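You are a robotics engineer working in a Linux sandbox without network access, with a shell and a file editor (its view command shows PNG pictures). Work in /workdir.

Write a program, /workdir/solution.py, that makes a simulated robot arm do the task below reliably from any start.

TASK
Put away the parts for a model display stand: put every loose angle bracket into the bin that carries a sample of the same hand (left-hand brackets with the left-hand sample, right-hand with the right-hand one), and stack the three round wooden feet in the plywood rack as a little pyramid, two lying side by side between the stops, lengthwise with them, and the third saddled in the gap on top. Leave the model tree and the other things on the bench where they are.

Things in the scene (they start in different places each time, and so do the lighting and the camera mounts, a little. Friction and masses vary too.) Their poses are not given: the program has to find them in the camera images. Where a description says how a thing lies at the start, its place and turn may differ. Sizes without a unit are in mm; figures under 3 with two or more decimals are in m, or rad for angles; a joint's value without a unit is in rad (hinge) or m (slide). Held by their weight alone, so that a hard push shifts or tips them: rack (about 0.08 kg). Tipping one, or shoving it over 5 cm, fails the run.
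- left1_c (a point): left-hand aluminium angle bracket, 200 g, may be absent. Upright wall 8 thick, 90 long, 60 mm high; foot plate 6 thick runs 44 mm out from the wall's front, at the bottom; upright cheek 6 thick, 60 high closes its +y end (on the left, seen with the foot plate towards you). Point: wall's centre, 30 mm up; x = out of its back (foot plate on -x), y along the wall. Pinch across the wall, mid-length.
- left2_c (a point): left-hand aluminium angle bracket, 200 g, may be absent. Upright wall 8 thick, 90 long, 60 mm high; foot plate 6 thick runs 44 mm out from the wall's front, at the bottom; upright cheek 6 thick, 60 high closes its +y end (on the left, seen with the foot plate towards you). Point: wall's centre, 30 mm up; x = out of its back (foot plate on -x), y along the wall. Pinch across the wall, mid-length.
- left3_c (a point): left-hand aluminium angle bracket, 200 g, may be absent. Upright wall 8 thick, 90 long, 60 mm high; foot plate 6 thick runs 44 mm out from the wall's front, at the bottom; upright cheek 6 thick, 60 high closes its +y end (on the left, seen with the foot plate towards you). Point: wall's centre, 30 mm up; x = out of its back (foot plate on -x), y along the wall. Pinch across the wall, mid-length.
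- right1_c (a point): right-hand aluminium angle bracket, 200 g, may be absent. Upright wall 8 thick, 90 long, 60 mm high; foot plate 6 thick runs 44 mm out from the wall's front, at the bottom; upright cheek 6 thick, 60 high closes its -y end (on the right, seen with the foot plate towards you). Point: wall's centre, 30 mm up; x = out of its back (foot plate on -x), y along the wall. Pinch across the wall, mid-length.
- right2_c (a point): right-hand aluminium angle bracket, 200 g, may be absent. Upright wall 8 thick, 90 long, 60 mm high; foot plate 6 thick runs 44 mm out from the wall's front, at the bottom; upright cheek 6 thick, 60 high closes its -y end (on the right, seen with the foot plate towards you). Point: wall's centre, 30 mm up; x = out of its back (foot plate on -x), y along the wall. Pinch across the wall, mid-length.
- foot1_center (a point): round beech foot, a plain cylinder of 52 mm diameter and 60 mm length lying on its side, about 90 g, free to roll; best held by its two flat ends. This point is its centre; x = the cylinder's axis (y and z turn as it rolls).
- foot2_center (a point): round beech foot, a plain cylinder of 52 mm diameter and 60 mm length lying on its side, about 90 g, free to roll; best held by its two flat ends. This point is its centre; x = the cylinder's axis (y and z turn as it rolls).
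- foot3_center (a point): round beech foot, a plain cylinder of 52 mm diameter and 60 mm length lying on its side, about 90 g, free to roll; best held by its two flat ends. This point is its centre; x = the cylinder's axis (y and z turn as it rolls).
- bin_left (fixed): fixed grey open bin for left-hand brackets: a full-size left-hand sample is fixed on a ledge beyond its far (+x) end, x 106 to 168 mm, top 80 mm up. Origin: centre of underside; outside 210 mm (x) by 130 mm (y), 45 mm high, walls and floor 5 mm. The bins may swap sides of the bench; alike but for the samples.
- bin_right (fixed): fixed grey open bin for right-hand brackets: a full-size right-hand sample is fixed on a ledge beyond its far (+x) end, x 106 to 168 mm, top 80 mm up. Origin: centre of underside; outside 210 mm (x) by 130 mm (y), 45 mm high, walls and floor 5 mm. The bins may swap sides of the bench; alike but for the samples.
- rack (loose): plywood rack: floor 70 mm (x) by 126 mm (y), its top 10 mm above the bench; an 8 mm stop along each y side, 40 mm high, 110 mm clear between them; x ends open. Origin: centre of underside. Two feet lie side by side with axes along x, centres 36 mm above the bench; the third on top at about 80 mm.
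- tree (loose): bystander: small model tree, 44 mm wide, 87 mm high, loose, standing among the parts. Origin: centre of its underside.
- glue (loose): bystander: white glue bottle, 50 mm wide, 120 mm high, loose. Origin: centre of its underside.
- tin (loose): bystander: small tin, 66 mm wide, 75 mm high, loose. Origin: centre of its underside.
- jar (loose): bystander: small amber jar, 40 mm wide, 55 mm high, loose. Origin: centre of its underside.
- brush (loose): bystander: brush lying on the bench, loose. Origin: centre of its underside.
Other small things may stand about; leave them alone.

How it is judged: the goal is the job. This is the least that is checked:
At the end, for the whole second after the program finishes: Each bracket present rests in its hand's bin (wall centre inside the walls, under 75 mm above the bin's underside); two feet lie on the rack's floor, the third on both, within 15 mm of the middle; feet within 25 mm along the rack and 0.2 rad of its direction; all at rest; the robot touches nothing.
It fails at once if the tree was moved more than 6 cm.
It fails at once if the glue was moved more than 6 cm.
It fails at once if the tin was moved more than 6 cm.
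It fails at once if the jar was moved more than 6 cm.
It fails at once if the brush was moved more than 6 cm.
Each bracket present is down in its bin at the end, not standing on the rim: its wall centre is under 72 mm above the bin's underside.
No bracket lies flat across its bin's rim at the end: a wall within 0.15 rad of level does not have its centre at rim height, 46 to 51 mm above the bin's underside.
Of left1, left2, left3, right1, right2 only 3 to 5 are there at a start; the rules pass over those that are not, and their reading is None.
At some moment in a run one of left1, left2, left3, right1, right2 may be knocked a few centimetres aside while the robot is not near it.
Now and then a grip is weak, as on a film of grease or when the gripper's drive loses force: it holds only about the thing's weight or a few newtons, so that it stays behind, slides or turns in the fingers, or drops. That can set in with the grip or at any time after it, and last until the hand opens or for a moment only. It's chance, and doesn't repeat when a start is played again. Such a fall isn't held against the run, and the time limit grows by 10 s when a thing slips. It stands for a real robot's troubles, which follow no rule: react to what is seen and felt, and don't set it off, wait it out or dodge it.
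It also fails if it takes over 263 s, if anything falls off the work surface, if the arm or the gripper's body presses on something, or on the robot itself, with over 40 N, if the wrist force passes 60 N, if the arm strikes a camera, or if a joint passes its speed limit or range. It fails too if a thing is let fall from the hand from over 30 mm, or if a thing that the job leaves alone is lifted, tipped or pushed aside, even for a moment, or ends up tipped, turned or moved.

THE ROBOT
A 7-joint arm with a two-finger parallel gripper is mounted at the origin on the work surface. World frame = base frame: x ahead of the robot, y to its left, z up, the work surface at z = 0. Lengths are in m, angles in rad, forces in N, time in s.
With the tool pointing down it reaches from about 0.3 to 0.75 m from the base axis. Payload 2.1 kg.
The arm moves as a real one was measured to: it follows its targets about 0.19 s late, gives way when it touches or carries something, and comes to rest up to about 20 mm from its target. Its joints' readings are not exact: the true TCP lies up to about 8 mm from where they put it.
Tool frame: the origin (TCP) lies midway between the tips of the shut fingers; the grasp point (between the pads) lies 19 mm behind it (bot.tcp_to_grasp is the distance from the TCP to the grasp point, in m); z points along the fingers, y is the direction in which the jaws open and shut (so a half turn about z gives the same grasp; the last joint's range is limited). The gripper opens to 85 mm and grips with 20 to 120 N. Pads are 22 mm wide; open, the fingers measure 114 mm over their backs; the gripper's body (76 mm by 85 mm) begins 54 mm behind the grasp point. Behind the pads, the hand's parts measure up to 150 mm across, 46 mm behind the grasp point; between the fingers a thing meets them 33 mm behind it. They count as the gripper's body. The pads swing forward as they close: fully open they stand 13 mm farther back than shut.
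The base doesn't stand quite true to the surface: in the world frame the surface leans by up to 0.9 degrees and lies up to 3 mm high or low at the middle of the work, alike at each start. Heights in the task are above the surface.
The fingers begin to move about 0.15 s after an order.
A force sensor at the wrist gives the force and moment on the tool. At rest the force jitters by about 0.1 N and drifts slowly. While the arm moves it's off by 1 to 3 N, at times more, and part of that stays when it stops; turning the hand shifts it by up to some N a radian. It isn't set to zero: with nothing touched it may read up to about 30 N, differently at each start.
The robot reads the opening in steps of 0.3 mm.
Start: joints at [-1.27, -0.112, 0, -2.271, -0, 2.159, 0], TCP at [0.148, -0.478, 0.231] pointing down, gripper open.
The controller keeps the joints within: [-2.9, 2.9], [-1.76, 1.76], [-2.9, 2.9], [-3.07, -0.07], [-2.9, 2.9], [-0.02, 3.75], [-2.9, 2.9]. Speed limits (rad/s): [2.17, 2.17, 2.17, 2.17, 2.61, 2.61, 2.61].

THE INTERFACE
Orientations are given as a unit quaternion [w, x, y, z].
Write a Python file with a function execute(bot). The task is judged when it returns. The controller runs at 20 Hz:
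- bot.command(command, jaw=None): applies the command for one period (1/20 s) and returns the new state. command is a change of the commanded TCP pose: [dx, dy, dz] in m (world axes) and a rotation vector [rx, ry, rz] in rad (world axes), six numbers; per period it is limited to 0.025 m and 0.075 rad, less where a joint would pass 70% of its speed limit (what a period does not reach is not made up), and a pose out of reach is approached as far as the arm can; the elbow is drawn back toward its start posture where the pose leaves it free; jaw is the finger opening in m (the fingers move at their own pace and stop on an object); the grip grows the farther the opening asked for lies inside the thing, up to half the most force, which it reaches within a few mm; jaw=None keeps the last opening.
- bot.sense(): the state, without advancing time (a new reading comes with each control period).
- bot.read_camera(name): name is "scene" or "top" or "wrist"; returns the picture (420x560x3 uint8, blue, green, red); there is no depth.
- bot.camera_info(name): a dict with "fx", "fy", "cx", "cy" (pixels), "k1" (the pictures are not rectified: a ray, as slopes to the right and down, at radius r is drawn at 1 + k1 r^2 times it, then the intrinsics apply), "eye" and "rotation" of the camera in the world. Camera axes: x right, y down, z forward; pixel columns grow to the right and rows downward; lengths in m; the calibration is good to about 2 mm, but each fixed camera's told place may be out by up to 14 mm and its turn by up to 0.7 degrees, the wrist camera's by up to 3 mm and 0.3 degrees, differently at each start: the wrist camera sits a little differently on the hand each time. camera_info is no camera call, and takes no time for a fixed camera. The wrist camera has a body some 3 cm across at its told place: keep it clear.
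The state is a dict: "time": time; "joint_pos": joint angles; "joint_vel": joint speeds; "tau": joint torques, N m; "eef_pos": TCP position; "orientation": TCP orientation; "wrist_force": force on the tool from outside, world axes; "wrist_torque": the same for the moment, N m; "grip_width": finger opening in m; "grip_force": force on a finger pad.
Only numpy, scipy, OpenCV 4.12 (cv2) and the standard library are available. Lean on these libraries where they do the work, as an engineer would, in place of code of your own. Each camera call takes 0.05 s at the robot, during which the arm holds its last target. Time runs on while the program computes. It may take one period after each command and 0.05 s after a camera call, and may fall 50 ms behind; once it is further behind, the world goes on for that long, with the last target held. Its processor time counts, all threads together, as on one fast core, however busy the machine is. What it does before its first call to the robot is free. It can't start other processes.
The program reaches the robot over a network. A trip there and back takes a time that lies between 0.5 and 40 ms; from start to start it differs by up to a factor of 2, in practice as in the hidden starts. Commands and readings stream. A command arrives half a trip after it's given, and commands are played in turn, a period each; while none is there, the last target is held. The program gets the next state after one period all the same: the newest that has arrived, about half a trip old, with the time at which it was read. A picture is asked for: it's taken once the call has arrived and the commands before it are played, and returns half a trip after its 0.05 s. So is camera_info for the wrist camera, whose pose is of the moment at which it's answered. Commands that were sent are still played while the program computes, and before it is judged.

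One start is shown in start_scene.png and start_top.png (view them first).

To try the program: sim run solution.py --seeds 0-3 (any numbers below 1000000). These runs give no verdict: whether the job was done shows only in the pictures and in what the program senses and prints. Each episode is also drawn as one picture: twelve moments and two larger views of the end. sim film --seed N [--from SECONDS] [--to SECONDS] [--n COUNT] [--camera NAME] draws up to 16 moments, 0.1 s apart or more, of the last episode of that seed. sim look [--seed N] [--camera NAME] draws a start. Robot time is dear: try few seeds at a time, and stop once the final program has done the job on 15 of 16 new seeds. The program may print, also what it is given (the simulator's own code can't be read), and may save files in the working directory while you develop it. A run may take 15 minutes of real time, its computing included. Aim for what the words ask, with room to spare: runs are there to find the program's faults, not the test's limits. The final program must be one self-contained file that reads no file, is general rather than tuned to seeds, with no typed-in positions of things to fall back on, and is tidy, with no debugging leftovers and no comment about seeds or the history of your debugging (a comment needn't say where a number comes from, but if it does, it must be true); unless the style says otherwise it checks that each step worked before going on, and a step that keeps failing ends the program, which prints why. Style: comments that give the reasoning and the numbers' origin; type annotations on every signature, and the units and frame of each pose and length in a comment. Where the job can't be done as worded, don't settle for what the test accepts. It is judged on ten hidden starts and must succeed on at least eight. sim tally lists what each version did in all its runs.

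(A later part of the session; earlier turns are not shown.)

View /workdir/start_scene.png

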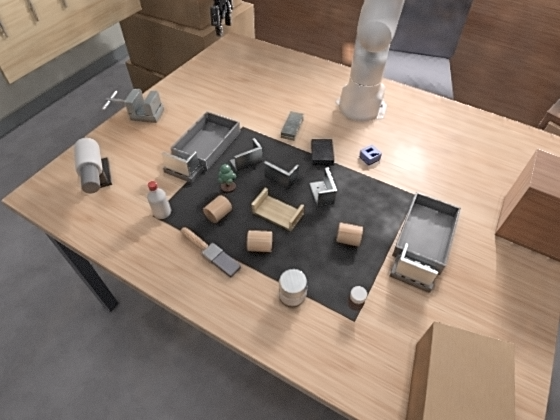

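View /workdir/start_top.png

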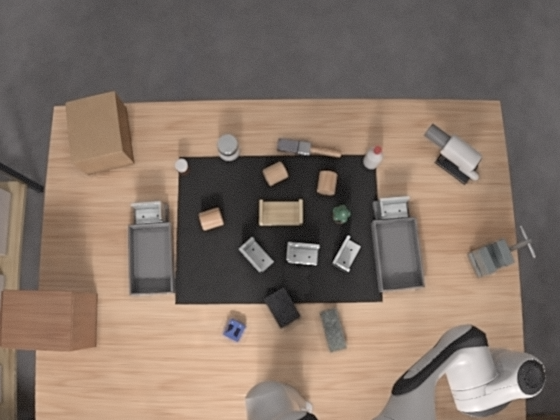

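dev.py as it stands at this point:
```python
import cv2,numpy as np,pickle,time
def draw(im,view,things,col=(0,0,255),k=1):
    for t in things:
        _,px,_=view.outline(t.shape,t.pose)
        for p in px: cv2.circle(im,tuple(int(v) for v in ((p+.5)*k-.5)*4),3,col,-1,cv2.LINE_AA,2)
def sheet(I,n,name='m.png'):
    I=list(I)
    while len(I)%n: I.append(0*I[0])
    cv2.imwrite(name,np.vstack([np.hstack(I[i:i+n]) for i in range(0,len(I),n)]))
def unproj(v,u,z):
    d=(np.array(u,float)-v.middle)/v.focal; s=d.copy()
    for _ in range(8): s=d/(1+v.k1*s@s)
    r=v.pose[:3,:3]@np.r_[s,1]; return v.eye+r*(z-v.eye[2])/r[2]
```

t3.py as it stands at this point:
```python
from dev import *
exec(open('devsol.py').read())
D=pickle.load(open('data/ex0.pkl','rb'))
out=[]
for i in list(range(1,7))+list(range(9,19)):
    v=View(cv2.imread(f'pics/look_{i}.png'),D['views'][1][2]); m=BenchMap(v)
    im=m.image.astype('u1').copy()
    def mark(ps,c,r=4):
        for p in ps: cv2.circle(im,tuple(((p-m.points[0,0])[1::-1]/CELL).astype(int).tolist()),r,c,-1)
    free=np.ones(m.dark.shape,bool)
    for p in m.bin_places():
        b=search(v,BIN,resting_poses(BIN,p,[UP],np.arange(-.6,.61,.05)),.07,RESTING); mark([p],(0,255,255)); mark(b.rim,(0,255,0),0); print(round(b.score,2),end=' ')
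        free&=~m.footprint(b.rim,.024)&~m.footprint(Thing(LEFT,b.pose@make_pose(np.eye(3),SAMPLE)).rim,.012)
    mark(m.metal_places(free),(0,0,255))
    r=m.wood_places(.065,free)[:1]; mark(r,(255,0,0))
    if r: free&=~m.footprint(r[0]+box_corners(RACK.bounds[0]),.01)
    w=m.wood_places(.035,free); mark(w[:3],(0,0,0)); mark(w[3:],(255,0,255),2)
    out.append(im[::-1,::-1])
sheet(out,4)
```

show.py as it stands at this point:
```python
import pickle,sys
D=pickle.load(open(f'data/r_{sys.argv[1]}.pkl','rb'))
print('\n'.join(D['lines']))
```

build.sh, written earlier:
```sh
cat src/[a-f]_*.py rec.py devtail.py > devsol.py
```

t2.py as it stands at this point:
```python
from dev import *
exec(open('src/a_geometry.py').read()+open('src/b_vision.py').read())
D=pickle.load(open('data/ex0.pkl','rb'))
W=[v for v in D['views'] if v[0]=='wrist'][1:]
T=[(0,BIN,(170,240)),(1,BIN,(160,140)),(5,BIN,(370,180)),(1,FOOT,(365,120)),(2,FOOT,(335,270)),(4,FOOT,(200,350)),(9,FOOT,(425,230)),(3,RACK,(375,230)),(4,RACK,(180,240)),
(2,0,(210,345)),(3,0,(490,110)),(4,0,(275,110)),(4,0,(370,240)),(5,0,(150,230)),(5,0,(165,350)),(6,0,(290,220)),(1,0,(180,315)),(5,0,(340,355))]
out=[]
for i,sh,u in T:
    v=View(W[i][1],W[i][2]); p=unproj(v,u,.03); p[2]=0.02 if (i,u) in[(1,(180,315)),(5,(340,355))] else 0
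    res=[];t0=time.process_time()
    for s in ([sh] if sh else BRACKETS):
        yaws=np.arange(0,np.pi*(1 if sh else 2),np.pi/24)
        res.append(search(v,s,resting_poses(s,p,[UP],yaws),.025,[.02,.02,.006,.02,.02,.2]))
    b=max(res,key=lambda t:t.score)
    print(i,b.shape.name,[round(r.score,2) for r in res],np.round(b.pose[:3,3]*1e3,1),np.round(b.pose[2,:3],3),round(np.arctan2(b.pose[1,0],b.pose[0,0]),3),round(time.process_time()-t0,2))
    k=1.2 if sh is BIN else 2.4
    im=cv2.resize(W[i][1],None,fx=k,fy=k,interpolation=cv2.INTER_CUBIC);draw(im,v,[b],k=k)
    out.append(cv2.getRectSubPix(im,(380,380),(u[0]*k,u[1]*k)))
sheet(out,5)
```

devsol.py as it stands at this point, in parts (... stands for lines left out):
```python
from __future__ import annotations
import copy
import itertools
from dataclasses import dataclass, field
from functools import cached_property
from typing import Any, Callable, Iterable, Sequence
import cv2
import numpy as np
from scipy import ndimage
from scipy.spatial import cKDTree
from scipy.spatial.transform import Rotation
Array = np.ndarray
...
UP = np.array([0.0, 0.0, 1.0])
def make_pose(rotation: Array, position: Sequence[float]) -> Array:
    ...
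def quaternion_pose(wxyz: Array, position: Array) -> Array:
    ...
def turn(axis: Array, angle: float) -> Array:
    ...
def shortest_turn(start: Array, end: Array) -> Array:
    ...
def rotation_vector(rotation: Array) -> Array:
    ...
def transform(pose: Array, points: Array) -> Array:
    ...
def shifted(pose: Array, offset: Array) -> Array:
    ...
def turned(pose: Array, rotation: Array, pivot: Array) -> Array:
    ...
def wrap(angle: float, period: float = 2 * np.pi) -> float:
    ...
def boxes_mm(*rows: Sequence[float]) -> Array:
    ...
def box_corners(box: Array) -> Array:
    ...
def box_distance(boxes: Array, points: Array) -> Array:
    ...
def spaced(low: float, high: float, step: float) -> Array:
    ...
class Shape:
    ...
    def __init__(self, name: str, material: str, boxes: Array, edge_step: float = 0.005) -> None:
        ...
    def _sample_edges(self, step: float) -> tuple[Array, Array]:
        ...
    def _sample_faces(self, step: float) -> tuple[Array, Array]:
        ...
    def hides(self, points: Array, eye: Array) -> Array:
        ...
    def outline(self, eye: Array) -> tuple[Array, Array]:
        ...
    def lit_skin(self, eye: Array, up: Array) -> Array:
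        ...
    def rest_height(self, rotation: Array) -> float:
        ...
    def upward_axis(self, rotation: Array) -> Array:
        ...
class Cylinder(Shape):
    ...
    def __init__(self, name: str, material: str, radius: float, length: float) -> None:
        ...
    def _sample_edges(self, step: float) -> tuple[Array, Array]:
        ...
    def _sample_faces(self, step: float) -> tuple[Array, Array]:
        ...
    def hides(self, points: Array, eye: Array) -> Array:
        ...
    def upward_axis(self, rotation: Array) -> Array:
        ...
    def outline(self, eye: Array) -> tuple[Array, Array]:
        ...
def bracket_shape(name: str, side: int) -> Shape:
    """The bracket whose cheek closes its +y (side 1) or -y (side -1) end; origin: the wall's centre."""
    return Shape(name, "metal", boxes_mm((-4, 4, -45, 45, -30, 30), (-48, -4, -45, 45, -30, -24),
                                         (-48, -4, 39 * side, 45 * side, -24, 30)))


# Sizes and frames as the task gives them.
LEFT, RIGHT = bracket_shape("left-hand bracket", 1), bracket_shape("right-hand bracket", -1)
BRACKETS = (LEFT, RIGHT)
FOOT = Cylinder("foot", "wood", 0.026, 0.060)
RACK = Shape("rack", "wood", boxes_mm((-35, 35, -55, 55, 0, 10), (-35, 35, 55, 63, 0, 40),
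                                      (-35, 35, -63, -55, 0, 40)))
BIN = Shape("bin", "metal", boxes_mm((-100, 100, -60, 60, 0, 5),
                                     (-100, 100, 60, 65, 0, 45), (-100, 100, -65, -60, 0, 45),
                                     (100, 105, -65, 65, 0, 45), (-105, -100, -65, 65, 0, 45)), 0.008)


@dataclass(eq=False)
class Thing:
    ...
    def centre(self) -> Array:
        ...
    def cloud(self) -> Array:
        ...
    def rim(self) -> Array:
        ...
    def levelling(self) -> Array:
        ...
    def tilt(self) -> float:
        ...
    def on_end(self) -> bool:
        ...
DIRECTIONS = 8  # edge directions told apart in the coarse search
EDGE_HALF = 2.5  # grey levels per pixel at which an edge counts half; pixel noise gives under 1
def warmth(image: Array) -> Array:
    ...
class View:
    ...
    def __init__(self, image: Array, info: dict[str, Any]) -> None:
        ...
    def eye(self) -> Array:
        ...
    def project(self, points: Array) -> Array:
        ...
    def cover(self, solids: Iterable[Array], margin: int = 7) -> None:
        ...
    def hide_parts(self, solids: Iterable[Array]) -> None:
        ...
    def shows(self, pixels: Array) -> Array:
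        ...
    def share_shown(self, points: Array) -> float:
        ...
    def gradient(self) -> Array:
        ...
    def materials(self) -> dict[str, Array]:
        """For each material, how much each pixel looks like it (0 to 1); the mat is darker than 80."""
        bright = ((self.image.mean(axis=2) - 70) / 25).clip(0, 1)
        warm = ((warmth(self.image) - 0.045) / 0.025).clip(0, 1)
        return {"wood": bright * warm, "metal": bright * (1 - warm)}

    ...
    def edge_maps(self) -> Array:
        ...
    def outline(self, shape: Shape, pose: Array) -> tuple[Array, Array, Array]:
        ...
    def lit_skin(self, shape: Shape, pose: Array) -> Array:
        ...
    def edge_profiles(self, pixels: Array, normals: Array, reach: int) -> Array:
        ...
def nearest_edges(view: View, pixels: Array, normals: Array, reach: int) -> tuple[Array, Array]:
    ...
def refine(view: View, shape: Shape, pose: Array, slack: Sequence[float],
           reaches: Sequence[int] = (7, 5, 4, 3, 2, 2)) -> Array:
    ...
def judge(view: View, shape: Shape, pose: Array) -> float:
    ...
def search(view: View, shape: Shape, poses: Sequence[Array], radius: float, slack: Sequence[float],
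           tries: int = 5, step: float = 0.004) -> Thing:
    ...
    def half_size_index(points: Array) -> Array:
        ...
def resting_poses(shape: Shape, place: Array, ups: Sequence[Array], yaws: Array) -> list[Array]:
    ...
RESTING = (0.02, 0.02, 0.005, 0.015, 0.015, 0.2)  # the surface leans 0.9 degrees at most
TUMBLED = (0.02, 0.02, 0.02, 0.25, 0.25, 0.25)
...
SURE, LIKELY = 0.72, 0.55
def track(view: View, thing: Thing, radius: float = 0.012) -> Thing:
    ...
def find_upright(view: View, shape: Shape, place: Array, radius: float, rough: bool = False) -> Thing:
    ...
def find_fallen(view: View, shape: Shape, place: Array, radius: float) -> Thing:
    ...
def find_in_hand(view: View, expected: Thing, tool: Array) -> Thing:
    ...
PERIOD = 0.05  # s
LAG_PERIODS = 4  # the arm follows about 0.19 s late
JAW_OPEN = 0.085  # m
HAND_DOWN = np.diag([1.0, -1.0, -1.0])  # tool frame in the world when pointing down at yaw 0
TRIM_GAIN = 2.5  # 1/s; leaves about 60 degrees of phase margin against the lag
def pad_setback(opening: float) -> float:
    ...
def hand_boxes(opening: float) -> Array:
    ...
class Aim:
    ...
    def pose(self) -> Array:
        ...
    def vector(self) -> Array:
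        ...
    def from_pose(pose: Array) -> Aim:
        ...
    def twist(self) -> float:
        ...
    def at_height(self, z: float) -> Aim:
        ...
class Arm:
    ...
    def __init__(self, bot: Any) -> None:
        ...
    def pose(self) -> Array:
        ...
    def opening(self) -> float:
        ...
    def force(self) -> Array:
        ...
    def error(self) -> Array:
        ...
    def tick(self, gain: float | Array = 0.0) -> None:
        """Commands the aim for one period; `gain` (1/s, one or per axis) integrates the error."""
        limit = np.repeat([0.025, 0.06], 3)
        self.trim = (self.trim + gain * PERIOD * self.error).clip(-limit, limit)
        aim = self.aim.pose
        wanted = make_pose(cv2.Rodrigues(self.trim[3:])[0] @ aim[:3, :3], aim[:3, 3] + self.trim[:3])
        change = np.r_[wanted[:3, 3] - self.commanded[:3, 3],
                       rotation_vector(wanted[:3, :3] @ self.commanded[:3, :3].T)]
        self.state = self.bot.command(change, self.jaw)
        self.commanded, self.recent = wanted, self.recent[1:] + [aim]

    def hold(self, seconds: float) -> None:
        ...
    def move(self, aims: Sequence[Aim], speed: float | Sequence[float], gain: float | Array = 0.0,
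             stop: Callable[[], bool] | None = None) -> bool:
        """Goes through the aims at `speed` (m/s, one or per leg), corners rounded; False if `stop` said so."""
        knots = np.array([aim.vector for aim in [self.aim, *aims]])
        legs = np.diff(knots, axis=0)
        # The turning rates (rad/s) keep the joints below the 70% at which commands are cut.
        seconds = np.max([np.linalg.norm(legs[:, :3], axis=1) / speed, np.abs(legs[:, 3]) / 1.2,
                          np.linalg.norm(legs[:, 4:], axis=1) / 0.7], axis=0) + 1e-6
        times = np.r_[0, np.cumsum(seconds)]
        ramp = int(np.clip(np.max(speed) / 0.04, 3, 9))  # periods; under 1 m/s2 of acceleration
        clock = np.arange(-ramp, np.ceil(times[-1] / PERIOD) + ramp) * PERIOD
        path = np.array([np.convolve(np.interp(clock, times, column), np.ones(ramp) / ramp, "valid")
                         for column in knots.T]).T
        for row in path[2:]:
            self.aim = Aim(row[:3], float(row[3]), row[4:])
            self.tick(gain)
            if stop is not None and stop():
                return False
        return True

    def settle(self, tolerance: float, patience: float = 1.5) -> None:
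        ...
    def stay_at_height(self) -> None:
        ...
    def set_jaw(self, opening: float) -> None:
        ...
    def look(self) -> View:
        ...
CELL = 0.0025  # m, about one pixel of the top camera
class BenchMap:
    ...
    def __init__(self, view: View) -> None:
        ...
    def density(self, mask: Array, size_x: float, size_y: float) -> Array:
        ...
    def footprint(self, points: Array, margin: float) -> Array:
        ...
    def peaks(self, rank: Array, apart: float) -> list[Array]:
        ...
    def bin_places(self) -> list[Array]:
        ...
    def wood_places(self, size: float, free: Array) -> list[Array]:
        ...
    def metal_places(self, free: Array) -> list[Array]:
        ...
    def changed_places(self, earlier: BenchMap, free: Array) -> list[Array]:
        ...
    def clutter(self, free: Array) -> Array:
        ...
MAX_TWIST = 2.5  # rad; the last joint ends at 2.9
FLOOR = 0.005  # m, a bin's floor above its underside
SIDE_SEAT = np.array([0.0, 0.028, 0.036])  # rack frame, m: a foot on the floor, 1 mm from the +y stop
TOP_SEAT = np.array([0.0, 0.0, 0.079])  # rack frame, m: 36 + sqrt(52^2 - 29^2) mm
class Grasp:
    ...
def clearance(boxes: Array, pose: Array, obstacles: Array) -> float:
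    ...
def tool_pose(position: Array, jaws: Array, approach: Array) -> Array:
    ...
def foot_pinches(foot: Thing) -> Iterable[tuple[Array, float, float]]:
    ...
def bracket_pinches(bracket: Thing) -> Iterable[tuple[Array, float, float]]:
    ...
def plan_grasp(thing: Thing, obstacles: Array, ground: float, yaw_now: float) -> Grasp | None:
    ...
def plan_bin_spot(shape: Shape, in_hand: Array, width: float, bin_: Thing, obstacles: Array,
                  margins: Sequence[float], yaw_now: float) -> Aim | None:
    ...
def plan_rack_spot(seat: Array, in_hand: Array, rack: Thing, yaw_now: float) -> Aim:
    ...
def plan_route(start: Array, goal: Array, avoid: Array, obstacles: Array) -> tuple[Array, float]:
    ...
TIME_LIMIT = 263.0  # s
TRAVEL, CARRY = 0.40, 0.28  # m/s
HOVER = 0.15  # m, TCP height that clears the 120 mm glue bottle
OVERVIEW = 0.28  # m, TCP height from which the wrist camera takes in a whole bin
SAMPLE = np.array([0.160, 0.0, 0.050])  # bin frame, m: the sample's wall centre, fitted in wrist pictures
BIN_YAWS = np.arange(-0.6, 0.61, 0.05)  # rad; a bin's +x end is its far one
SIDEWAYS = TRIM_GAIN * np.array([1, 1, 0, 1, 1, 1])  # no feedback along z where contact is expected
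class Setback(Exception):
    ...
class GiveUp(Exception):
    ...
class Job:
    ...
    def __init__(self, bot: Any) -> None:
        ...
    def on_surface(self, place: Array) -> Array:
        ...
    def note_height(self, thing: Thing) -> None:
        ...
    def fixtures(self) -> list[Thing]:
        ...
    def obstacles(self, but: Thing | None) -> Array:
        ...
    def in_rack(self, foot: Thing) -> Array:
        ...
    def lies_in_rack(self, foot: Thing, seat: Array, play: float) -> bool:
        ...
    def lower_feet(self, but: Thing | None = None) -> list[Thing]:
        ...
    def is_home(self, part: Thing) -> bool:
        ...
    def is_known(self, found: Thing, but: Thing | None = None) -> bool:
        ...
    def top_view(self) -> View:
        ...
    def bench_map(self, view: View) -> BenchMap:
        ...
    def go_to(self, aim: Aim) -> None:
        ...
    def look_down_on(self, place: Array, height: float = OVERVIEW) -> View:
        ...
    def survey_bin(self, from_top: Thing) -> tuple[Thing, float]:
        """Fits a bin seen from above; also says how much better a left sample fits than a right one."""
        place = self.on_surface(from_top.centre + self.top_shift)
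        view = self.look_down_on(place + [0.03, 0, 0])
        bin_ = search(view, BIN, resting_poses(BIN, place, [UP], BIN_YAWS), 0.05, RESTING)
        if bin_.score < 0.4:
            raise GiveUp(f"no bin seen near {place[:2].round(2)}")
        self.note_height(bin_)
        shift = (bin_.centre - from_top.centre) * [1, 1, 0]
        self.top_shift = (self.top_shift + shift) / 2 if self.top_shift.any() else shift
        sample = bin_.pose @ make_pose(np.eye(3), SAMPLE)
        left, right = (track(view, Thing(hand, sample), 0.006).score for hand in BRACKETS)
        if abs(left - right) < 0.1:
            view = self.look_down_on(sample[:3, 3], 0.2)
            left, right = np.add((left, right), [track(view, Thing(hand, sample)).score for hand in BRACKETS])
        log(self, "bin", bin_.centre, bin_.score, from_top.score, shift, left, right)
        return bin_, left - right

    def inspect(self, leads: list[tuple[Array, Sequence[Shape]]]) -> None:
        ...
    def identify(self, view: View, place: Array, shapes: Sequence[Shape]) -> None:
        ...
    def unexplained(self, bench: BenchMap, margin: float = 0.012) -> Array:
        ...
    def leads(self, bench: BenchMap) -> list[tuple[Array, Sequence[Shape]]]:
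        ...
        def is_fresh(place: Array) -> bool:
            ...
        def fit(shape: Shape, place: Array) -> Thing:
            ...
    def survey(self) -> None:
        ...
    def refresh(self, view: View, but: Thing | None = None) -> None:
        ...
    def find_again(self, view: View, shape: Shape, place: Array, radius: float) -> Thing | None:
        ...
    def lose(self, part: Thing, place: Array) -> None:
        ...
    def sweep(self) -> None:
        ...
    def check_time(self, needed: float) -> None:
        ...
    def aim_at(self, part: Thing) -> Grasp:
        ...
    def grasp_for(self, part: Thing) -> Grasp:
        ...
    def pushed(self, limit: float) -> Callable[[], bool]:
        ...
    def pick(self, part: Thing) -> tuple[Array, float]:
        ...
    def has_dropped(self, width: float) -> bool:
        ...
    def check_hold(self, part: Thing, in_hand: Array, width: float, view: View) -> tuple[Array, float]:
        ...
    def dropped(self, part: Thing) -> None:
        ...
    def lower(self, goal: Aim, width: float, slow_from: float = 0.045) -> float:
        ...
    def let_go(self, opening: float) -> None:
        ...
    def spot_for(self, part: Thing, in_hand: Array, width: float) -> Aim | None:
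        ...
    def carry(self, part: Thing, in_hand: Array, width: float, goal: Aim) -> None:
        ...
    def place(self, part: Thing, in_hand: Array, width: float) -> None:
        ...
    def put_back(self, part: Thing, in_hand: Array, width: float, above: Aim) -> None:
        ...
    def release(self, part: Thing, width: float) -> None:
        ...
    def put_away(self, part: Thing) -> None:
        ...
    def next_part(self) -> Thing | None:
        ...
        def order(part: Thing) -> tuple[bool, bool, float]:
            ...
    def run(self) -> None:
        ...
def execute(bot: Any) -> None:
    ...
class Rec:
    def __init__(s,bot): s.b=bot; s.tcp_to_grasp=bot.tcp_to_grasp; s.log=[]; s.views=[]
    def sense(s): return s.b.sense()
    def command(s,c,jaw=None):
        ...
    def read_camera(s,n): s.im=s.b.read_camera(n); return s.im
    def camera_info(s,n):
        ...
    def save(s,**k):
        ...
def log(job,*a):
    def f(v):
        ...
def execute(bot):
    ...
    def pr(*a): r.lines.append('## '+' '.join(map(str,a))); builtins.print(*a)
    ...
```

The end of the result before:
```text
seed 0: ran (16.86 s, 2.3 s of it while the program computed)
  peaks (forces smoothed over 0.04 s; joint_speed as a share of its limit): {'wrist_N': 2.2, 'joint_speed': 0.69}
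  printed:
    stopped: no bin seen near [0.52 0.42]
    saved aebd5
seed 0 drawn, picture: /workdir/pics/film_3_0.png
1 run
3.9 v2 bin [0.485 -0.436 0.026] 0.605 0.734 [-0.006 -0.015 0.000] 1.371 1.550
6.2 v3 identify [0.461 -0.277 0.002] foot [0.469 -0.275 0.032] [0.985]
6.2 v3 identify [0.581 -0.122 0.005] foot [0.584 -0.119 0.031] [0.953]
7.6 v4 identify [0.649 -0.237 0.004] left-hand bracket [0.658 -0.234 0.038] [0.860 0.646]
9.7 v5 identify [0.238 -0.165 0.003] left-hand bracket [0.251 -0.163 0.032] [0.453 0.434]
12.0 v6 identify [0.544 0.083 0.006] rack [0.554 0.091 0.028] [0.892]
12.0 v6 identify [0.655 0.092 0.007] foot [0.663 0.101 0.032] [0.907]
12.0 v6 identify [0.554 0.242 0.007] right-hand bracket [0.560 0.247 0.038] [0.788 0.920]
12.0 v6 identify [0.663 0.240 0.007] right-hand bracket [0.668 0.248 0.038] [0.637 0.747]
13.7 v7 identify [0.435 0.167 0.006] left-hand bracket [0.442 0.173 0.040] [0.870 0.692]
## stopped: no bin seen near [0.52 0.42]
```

```bash
cd /workdir; cat >> dev.py <<'E'
exec(open('devsol.py').read())
def load(k): return pickle.load(open(f'data/r_{k}.pkl','rb'))
def mkview(w):
    v=View(w[1],w[2])
    if w[0]=='wrist':
        s=w[3];P=quaternion_pose(s['orientation'],s['eef_pos'])
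        v.cover(transform(P,box_corners(b)) for b in hand_boxes(s['grip_width'])[3:])
    return v
def show(w,v,things):
    im=w[1].copy(); cv2.drawContours(im,cv2.findContours(v.covered,0,1)[0],-1,(0,255,0)); draw(im,v,things); return im
E
cat > t5.py <<'E'
from dev import *
D=load('aebd5'); out=[]
for i,p in ((1,(.485,-.436,0)),(2,(.485,-.436,0)),(8,(.52,.42,0))):
    w=D['views'][i]; v=mkview(w)
    b=search(v,BIN,resting_poses(BIN,np.array(p),[UP],BIN_YAWS),.05,RESTING); print(b.score,b.centre)
    T=[track(v,Thing(h,b.pose@make_pose(np.eye(3),SAMPLE)),.006) for h in BRACKETS]; print([t.score for t in T])
    out.append(show(w,v,[b,max(T,key=lambda t:t.score)])); out.append(w[1])
sheet(out[::2]+out[1::2],3)
for c,j,s in D['log']:
    r=np.abs(s['joint_vel'])/[2.17, 2.17, 2.17, 2.17, 2.61, 2.61, 2.61]
    if r.max()>.55: print(round(s['time'],2),r.round(2),c.round(3))
E
python t5.py
```

View /workdir/m.png

```text
0.4843144956444978 [ 0.52980947 -0.43337042  0.02499475]
[0.28044394685439156, 0.32313409460342607]
0.600005280341567 [ 0.48714676 -0.43400663  0.02594585]
[0.7427344339821405, 0.8302022649513638]
0.3751233406292895 [0.52324934 0.42325593 0.01711048]
[0.694896258436605, 0.5366213923314935]
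6.92 [0.06 0.4  0.02 0.56 0.01 0.13 0.02] [ 0.008 -0.002  0.     0.     0.     0.   ]
6.97 [0.06 0.41 0.03 0.57 0.02 0.14 0.02] [ 0.006 -0.002  0.     0.     0.     0.   ]
8.48 [0.05 0.53 0.04 0.55 0.03 0.1  0.07] [-0.02   0.003  0.     0.     0.     0.   ]
8.53 [0.05 0.56 0.05 0.56 0.03 0.08 0.08] [-0.02   0.003  0.     0.     0.     0.   ]
8.58 [0.05 0.58 0.06 0.57 0.02 0.06 0.09] [-0.02   0.003  0.     0.     0.     0.   ]
8.63 [0.04 0.59 0.07 0.59 0.02 0.04 0.09] [-0.02   0.003  0.     0.     0.     0.   ]
8.68 [0.04 0.59 0.07 0.61 0.01 0.02 0.09] [-0.02   0.003  0.     0.     0.     0.   ]
8.73 [0.04 0.58 0.08 0.63 0.   0.01 0.09] [-0.02   0.003  0.     0.     0.     0.   ]
8.78 [0.04 0.57 0.08 0.65 0.   0.   0.09] [-0.019  0.003  0.     0.     0.     0.   ]
8.83 [0.04 0.56 0.08 0.67 0.   0.   0.09] [-0.017  0.002  0.     0.     0.     0.   ]
8.88 [0.05 0.55 0.08 0.69 0.   0.   0.1 ] [-0.015  0.002  0.     0.     0.     0.   ]
8.93 [0.06 0.53 0.08 0.68 0.   0.   0.1 ] [-0.012  0.002  0.     0.     0.     0.   ]
8.98 [0.06 0.5  0.08 0.61 0.   0.   0.1 ] [-0.01   0.001  0.     0.     0.     0.   ]
14.64 [0.21 0.46 0.03 0.56 0.11 0.09 0.23] [0.005 0.014 0.    0.    0.    0.   ]
14.69 [0.22 0.46 0.01 0.57 0.11 0.12 0.2 ] [0.004 0.012 0.    0.    0.    0.   ]
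14.74 [0.21 0.45 0.   0.57 0.09 0.13 0.17] [0.004 0.01  0.    0.    0.    0.   ]
14.79 [0.18 0.43 0.   0.56 0.08 0.13 0.14] [0.003 0.007 0.    0.    0.    0.   ]
```

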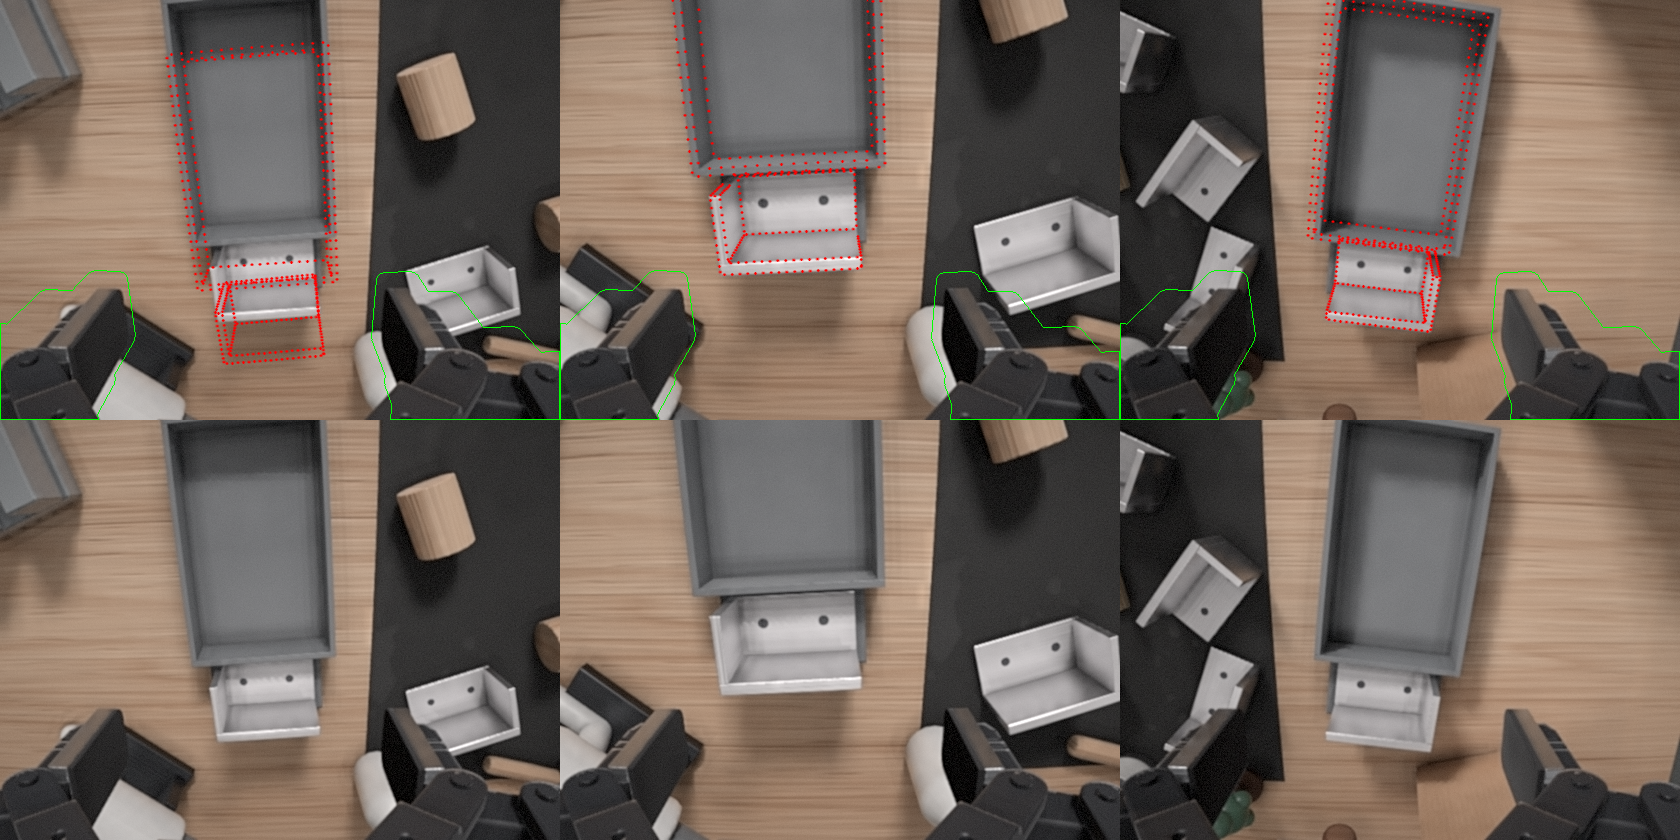

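```bash
cd /workdir; cat > ed.py <<'E'
class F:
    def __init__(s,n): s.p=f'/workdir/src/{n}.py'; s.s=open(s.p).read()
    def __enter__(s): return s
    def __exit__(s,t,*a):
        if t is None: open(s.p,'w').write(s.s)
    def rep(s,a,b):
        assert a in s.s,a
        s.s=s.s.replace(a,b)
    def between(s,a,b,new):
        i=s.s.index(a);j=s.s.index(b,i); s.s=s.s[:i]+new+s.s[j:]
E
python - <<'E'
from ed import F
with F('a_geometry') as f: f.rep('BIN = Shape("bin", "metal"','BIN = Shape("bin", "grey"')
with F('b_vision') as f:
    f.rep('''        bright = ((self.image.mean(axis=2) - 70) / 25).clip(0, 1)
''','''        grey = self.image.mean(axis=2)
        bright, dim = ((grey - 70) / 25).clip(0, 1), ((grey - 45) / 20).clip(0, 1)
''')
    f.rep('"metal": bright * (1 - warm)}','"metal": bright * (1 - warm), "grey": dim * (1 - warm)}')
with F('c_arm') as f:
    f.between("        # The turning rates","        times =",'''        # These rates (rad/s of yaw and lean, m/s of reach) keep the joints below the 70% at which
        # commands are cut.
        reach = np.abs(np.diff(np.linalg.norm(knots[:, :2], axis=1)))
        seconds = np.max([np.linalg.norm(legs[:, :3], axis=1) / speed, np.abs(legs[:, 3]) / 1.2,
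                          np.linalg.norm(legs[:, 4:], axis=1) / 0.6, reach / 0.27], axis=0) + 1e-6
''')
    f.rep("np.repeat([0.025, 0.06], 3)","np.repeat([0.04, 0.1], 3)")
with F('f_task') as f:
    f.rep("self.look_down_on(place + [0.03, 0, 0])","self.look_down_on(place - [0.005, 0, 0])")
    f.rep("BIN_YAWS), 0.05, RESTING)","BIN_YAWS), 0.04, RESTING, 8)")
    f.rep("self.look_down_on(sample[:3, 3], 0.2)","self.look_down_on(sample[:3, 3] * [1, 0.82, 1] - [0.03, 0, 0], 0.2)  # from aside")
E
sh build.sh; python t5.py | head -6; python t3.py; sim run devsol.py --seeds 0; python show.py aebd5
```

```text
0.5041951702229918 [ 0.52980947 -0.43337042  0.02499475]
[0.28044394685439156, 0.32313409460342607]
0.6203628919469903 [ 0.48714676 -0.43400663  0.02594585]
[0.7427344339821405, 0.8302022649513638]
0.5754995551359441 [0.52422271 0.43062297 0.02988233]
[0.7086159441847416, 0.5717749223655922]
0.77 0.73 0.66 0.69 0.67 0.66 0.76 0.72 0.66 0.64 0.65 0.69 0.63 0.69 0.75 0.64 0.69 0.69 0.6 0.69 0.72 0.69 0.66 0.67 0.68 0.64 0.62 0.76 0.72 0.6 0.65 0.68 seed 0: ran (152.9 s, 6.79 s of it while the program computed)
  peaks (forces smoothed over 0.04 s; joint_speed as a share of its limit): {'wrist_N': 6.59, 'joint_speed': 0.54}
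  printed:
    52 s: the left-hand bracket is not where it was
    126 s: the foot does not lie as it should
    133 s: the foot slid in the fingers
    141 s: the foot slid in the fingers
    147 s: the foot slid in the fingers
    151 s: the foot is not where it was
    stopped: five attempts in a row failed
    saved aebd5
seed 0 drawn, picture: /workdir/pics/film_4_0.png
1 run
3.9 v2 bin [0.486 -0.435 0.025] 0.677 0.768 [-0.005 -0.015 0.000] 1.296 1.506
6.2 v3 identify [0.462 -0.277 0.001] foot [0.469 -0.274 0.032] [0.986]
6.2 v3 identify [0.581 -0.122 0.005] foot [0.584 -0.119 0.031] [0.943]
7.8 v4 identify [0.650 -0.237 0.004] left-hand bracket [0.657 -0.234 0.038] [0.847 0.635]
10.3 v5 identify [0.238 -0.165 0.003] left-hand bracket [0.251 -0.164 0.032] [0.444 0.409]
12.6 v6 identify [0.545 0.083 0.007] rack [0.554 0.091 0.028] [0.873]
12.6 v6 identify [0.656 0.093 0.008] foot [0.663 0.101 0.032] [0.909]
12.6 v6 identify [0.555 0.242 0.007] right-hand bracket [0.560 0.247 0.038] [0.791 0.937]
12.6 v6 identify [0.664 0.240 0.008] right-hand bracket [0.667 0.248 0.039] [0.644 0.740]
14.4 v7 identify [0.436 0.167 0.007] left-hand bracket [0.442 0.173 0.040] [0.868 0.692]
16.2 v8 bin [0.519 0.427 0.031] 0.533 0.719 [-0.003 -0.009 0.000] 0.709 0.579
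18.2 v9   refresh rack 0.779 [-4.2 5.3 1.3]
18.2 v9   refresh left-hand bracket 0.805 [-2.8 3.6 -3.2]
18.2 v9 twin 0.571
18.2 v9 aim_at right-hand bracket 0.858 [0.556 0.254 0.037] [-4.5 6.2 -1.1]
20.6 v9 at grasp [-0.7 -0.6 1.3 -2.4 -4.1 4.8] 0.008 0.030 [0.003 -0.016 0.000]
21.0 v9 closed 0.007 61.634
21.8 v10 in hand 0.693 [-2.6 -0.3 2.1] [-0.003 -0.009 0.000] 60.353
21.8 v10 carry [0.365 0.090] 0.120 0.062 [0.448 -0.442 0.038] 1.623
26.3 v11 in hand 0.632 [0.368 -0.127 -0.094] [0.004 -0.005 -0.002] 58.508
26.3 v11   refresh bin 0.537 [-1.8 7.4 -0.5]
29.3 v11 lowered [-1.5 1.6 0.5] True 58.822
31.5 v12   refresh bin 0.677 [0.782 -0.456 0.260]
31.5 v12 released 0.866 [-1.0 -2.3 1.4] [-0.062 -0.002 0.036]
33.6 v13 twin 0.667
33.6 v13 aim_at left-hand bracket 0.800 [0.659 -0.228 0.033] [1.2 6.3 -4.5]
36.3 v13 at grasp [3.7 -1.2 0.1 0.1 2.1 0.4] 0.008 0.030 [0.002 -0.018 0.000]
36.7 v13 closed 0.007 58.656
37.5 v14 in hand 0.586 [5.4 -0.6 0.3] [-0.008 0.002 -0.002] 58.617
37.5 v14 carry [0.387 0.053] 0.173 0.118 [0.480 0.435 0.043] 1.454
42.2 v15 in hand 0.623 [-0.4 0.3 1.1] [0.003 -0.007 0.000] 58.514
42.2 v15   refresh bin 0.539 [-4.0 10.8 1.1]
45.7 v15 lowered [-1.4 -1.1 1.8] True 59.621
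47.8 v16   refresh bin 0.646 [-0.548 -0.742 -0.908]
47.8 v16 released 0.788 [4.5 0.5 -0.7] [-0.055 0.002 0.036]
49.8 v17   refresh rack 0.763 [1.4 1.6 -2.1]
49.8 v17 twin 0.291
49.8 v17 aim_at left-hand bracket 0.415 [0.382 0.184 0.036] [-57.3 7.7 -0.4]
51.8 v18   refresh rack 0.738 [0.9 -2.8 1.4]
51.8 v18 find_again left-hand bracket [0.375 0.185 0.038] 0.835 0.003 [0.003 0.001 1.000]
## 52 s: the left-hand bracket is not where it was
54.3 v19 twin 0.589
54.3 v19 aim_at left-hand bracket 0.768 [0.373 0.188 0.037] [-1.8 3.5 -1.3]
57.0 v19 at grasp [1.9 0.7 4.2 2.0 -3.9 -0.1] 0.008 0.030 [0.004 -0.007 0.000]
57.4 v19 closed 0.007 59.389
58.1 v20 in hand 0.562 [1.1 -0.4 -0.0] [-0.000 0.003 -0.002] 59.384
58.1 v20 carry [0.509 0.376] 0.123 0.064 [0.547 0.438 0.040] 1.458
60.8 v21 in hand 0.578 [-0.1 0.3 -1.4] [-0.010 -0.004 -0.003] 59.453
60.8 v21   refresh bin 0.405 [-1.1 -6.4 -0.1]
63.8 v21 lowered [-2.0 -1.6 2.2] True 62.033
66.0 v22   refresh bin 0.709 [1.6 5.3 -1.5]
66.0 v22   refresh left-hand bracket 0.781 [0.4 -1.3 -1.6]
66.0 v22 released 0.781 [1.8 -2.0 -0.2] [0.011 -0.007 0.036]
68.9 v23 twin 0.732
68.9 v23 aim_at right-hand bracket 0.895 [0.666 0.252 0.036] [-1.3 4.1 -2.7]
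71.6 v23 at grasp [3.4 1.3 2.4 1.2 -2.0 -0.2] 0.008 0.030 [-0.015 0.000 0.000]
72.0 v23 closed 0.007 60.277
72.8 v24 in hand 0.663 [-4.6 -0.2 0.7] [0.002 0.001 -0.001] 60.337
72.8 v24 carry [0.639 0.093] 0.171 0.113 [0.511 -0.436 0.036] -1.512
77.2 v25 in hand 0.551 [0.2 -0.3 -1.2] [-0.005 -0.005 -0.008] 60.176
77.2 v25   refresh bin 0.734 [-1.7 -4.6 1.3]
80.8 v25 lowered [0.8 -0.4 1.7] True 61.246
83.0 v26   refresh bin 0.697 [1.2 1.4 -0.5]
83.0 v26   refresh right-hand bracket 0.783 [-0.6 -3.5 -0.7]
83.0 v26 released 0.918 [0.1 -4.9 -0.8] [0.005 -0.006 0.035]
84.8 v27 aim_at foot 0.977 [0.467 -0.272 0.029] [-2.4 2.7 -2.9]
87.5 v27 at grasp [-0.1 0.6 1.3 0.2 -0.7 -6.4] 0.060 0.082 [-0.000 0.001 0.000]
88.0 v27 closed 0.059 64.416
88.7 v28 in hand 0.869 [-3.7 -0.2 2.3] [-0.005 0.000 -0.003] 64.437
88.7 v28 carry [0.540 -0.050] 0.088 0.056 [0.565 0.024 0.027] -1.387
91.4 v29 in hand 0.776 [0.050 0.007 -0.317] [-0.001 0.000 0.001] 64.418
91.4 v29   refresh rack 0.648 [-3.3 -8.9 -2.3]
94.1 v29 lowered [-3.2 -0.3 -3.2] True 66.493
96.0 v30   refresh rack 0.734 [0.318 -0.909 -0.617]
96.0 v30   refresh foot 0.907 [-6.3 2.5 -3.7]
96.0 v30 released 0.779 [0.4 -6.6 5.3] [-0.001 -0.033 0.042]
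99.2 v31   refresh rack 0.840 [4.7 0.4 -1.4]
99.2 v31 aim_at foot 0.983 [0.660 0.104 0.030] [3.3 1.3 1.7]
102.4 v31 at grasp [-2.7 -1.1 1.2 -6.8 0.9 1.1] 0.060 0.082 [0.218 -0.206 0.000]
102.8 v31 closed 0.059 64.926
103.5 v32 in hand 0.816 [1.9 -0.5 0.8] [-0.001 -0.000 -0.002] 64.930
103.5 v32 carry [0.573 0.139] 0.149 0.115 [0.543 0.149 0.020] 1.745
106.4 v33 in hand 0.829 [0.475 0.154 0.873] [-0.001 -0.000 -0.001] 64.959
106.4 v33   refresh rack 0.710 [-2.9 0.8 9.3]
110.0 v33 lowered [0.4 -0.5 -6.7] False 64.998
111.9 v34   refresh rack 0.660 [0.9 -3.4 1.6]
111.9 v34   refresh foot 0.727 [0.0 2.9 -4.7]
111.9 v34 released 0.820 [0.5 -6.3 -3.2] [-0.001 0.021 0.031]
114.4 v35 aim_at foot 0.957 [0.586 -0.112 0.031] [2.4 6.7 -0.7]
117.2 v35 at grasp [1.7 -0.6 0.6 -1.0 4.8 -1.5] 0.060 0.082 [-0.001 -0.000 0.000]
117.6 v35 closed 0.059 64.650
118.4 v36 in hand 0.864 [-1.9 -0.4 4.5] [-0.006 -0.000 -0.006] 64.907
118.4 v36 carry [0.566 0.003] 0.134 0.100 [0.546 0.119 0.079] 1.741
121.5 v37 in hand 0.830 [0.0 -0.1 5.6] [0.006 0.000 -0.000] 69.793
121.5 v37   refresh rack 0.410 [1.1 -7.9 4.7]
121.5 v37   refresh foot 0.850 [0.4 -2.0 -2.2]
124.4 v37 lowered [2.0 0.3 -6.8] False 69.804
126.1 v38   refresh rack 0.561 [-0.4 -1.8 4.5]
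126.1 v38   refresh foot 0.674 [1.4 -9.3 -3.4]
126.1 v38   refresh foot 0.585 [-0.2 -2.1 -3.8]
126.1 v38 released 0.677 [1.4 10.3 -0.8] [0.004 0.007 0.074]
## 126 s: the foot does not lie as it should
127.4 v39   refresh rack 0.562 [0.1 0.5 1.1]
127.4 v39   refresh foot 0.695 [-0.5 1.3 7.0]
127.4 v39   refresh foot 0.622 [0.9 -2.2 0.6]
127.4 v39 aim_at foot 0.555 [0.556 0.087 0.101] [1.9 -1.7 8.1]
129.5 v39 at grasp [-0.6 -0.6 1.2 -2.2 -3.4 1.2] 0.060 0.082 [-0.000 0.001 0.000]
129.9 v39 closed 0.059 64.268
130.7 v40 in hand 0.837 [0.6 0.6 21.4] [-0.014 -0.001 -0.006] 64.325
132.0 v40 lowered [-5.4 -0.4 -0.7] True 64.653
## 133 s: the foot slid in the fingers
134.5 v41   refresh rack 0.557 [-1.3 -0.3 -0.3]
134.5 v41   refresh foot 0.729 [-0.7 -0.3 4.0]
134.5 v41   refresh foot 0.632 [-3.8 -0.2 -0.5]
134.5 v41 aim_at foot 0.559 [0.554 0.086 0.100] [-2.2 -0.2 -0.8]
136.7 v41 at grasp [-0.1 -0.5 1.1 0.1 -2.4 2.2] 0.060 0.082 [-0.000 0.000 0.000]
137.1 v41 closed 0.059 64.304
137.9 v42 in hand 0.816 [-1.6 -0.4 17.6] [-0.009 -0.000 -0.002] 64.372
139.2 v42 lowered [-4.5 -0.4 -0.6] True 64.806
## 141 s: the foot slid in the fingers
141.8 v43   refresh rack 0.520 [0.803 0.240 0.167]
141.8 v43   refresh foot 0.725 [-0.2 0.0 2.0]
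141.8 v43   refresh foot 0.582 [-2.6 0.5 -1.2]
141.8 v43 aim_at foot 0.560 [0.551 0.087 0.099] [-2.4 0.3 -1.3]
143.9 v43 at grasp [0.1 -0.4 1.0 -1.8 -2.7 -1.1] 0.060 0.082 [0.000 -0.000 0.000]
144.3 v43 closed 0.059 64.320
145.1 v44 in hand 0.794 [-2.4 -0.5 20.9] [-0.004 -0.000 -0.001] 68.423
146.0 v44 lowered [-2.5 0.2 3.6] True 69.151
## 147 s: the foot slid in the fingers
148.5 v45   refresh rack 0.525 [1.3 0.2 0.6]
148.5 v45   refresh foot 0.748 [-0.0 -0.3 -1.7]
148.5 v45   refresh foot 0.636 [-0.1 -1.4 1.9]
148.5 v45 aim_at foot 0.534 [0.551 0.086 0.102] [-0.7 -1.3 2.8]
151.0 v46   refresh rack 0.589 [1.2 -5.2 5.8]
151.0 v46   refresh foot 0.599 [-2.1 -1.5 2.0]
151.0 v46   refresh foot 0.490 [0.9 8.9 -1.1]
151.0 v46 find_again foot [0.535 0.109 0.045] 0.659 0.113 [-0.112 0.982 -0.151]
## 151 s: the foot is not where it was
## stopped: five attempts in a row failed
```

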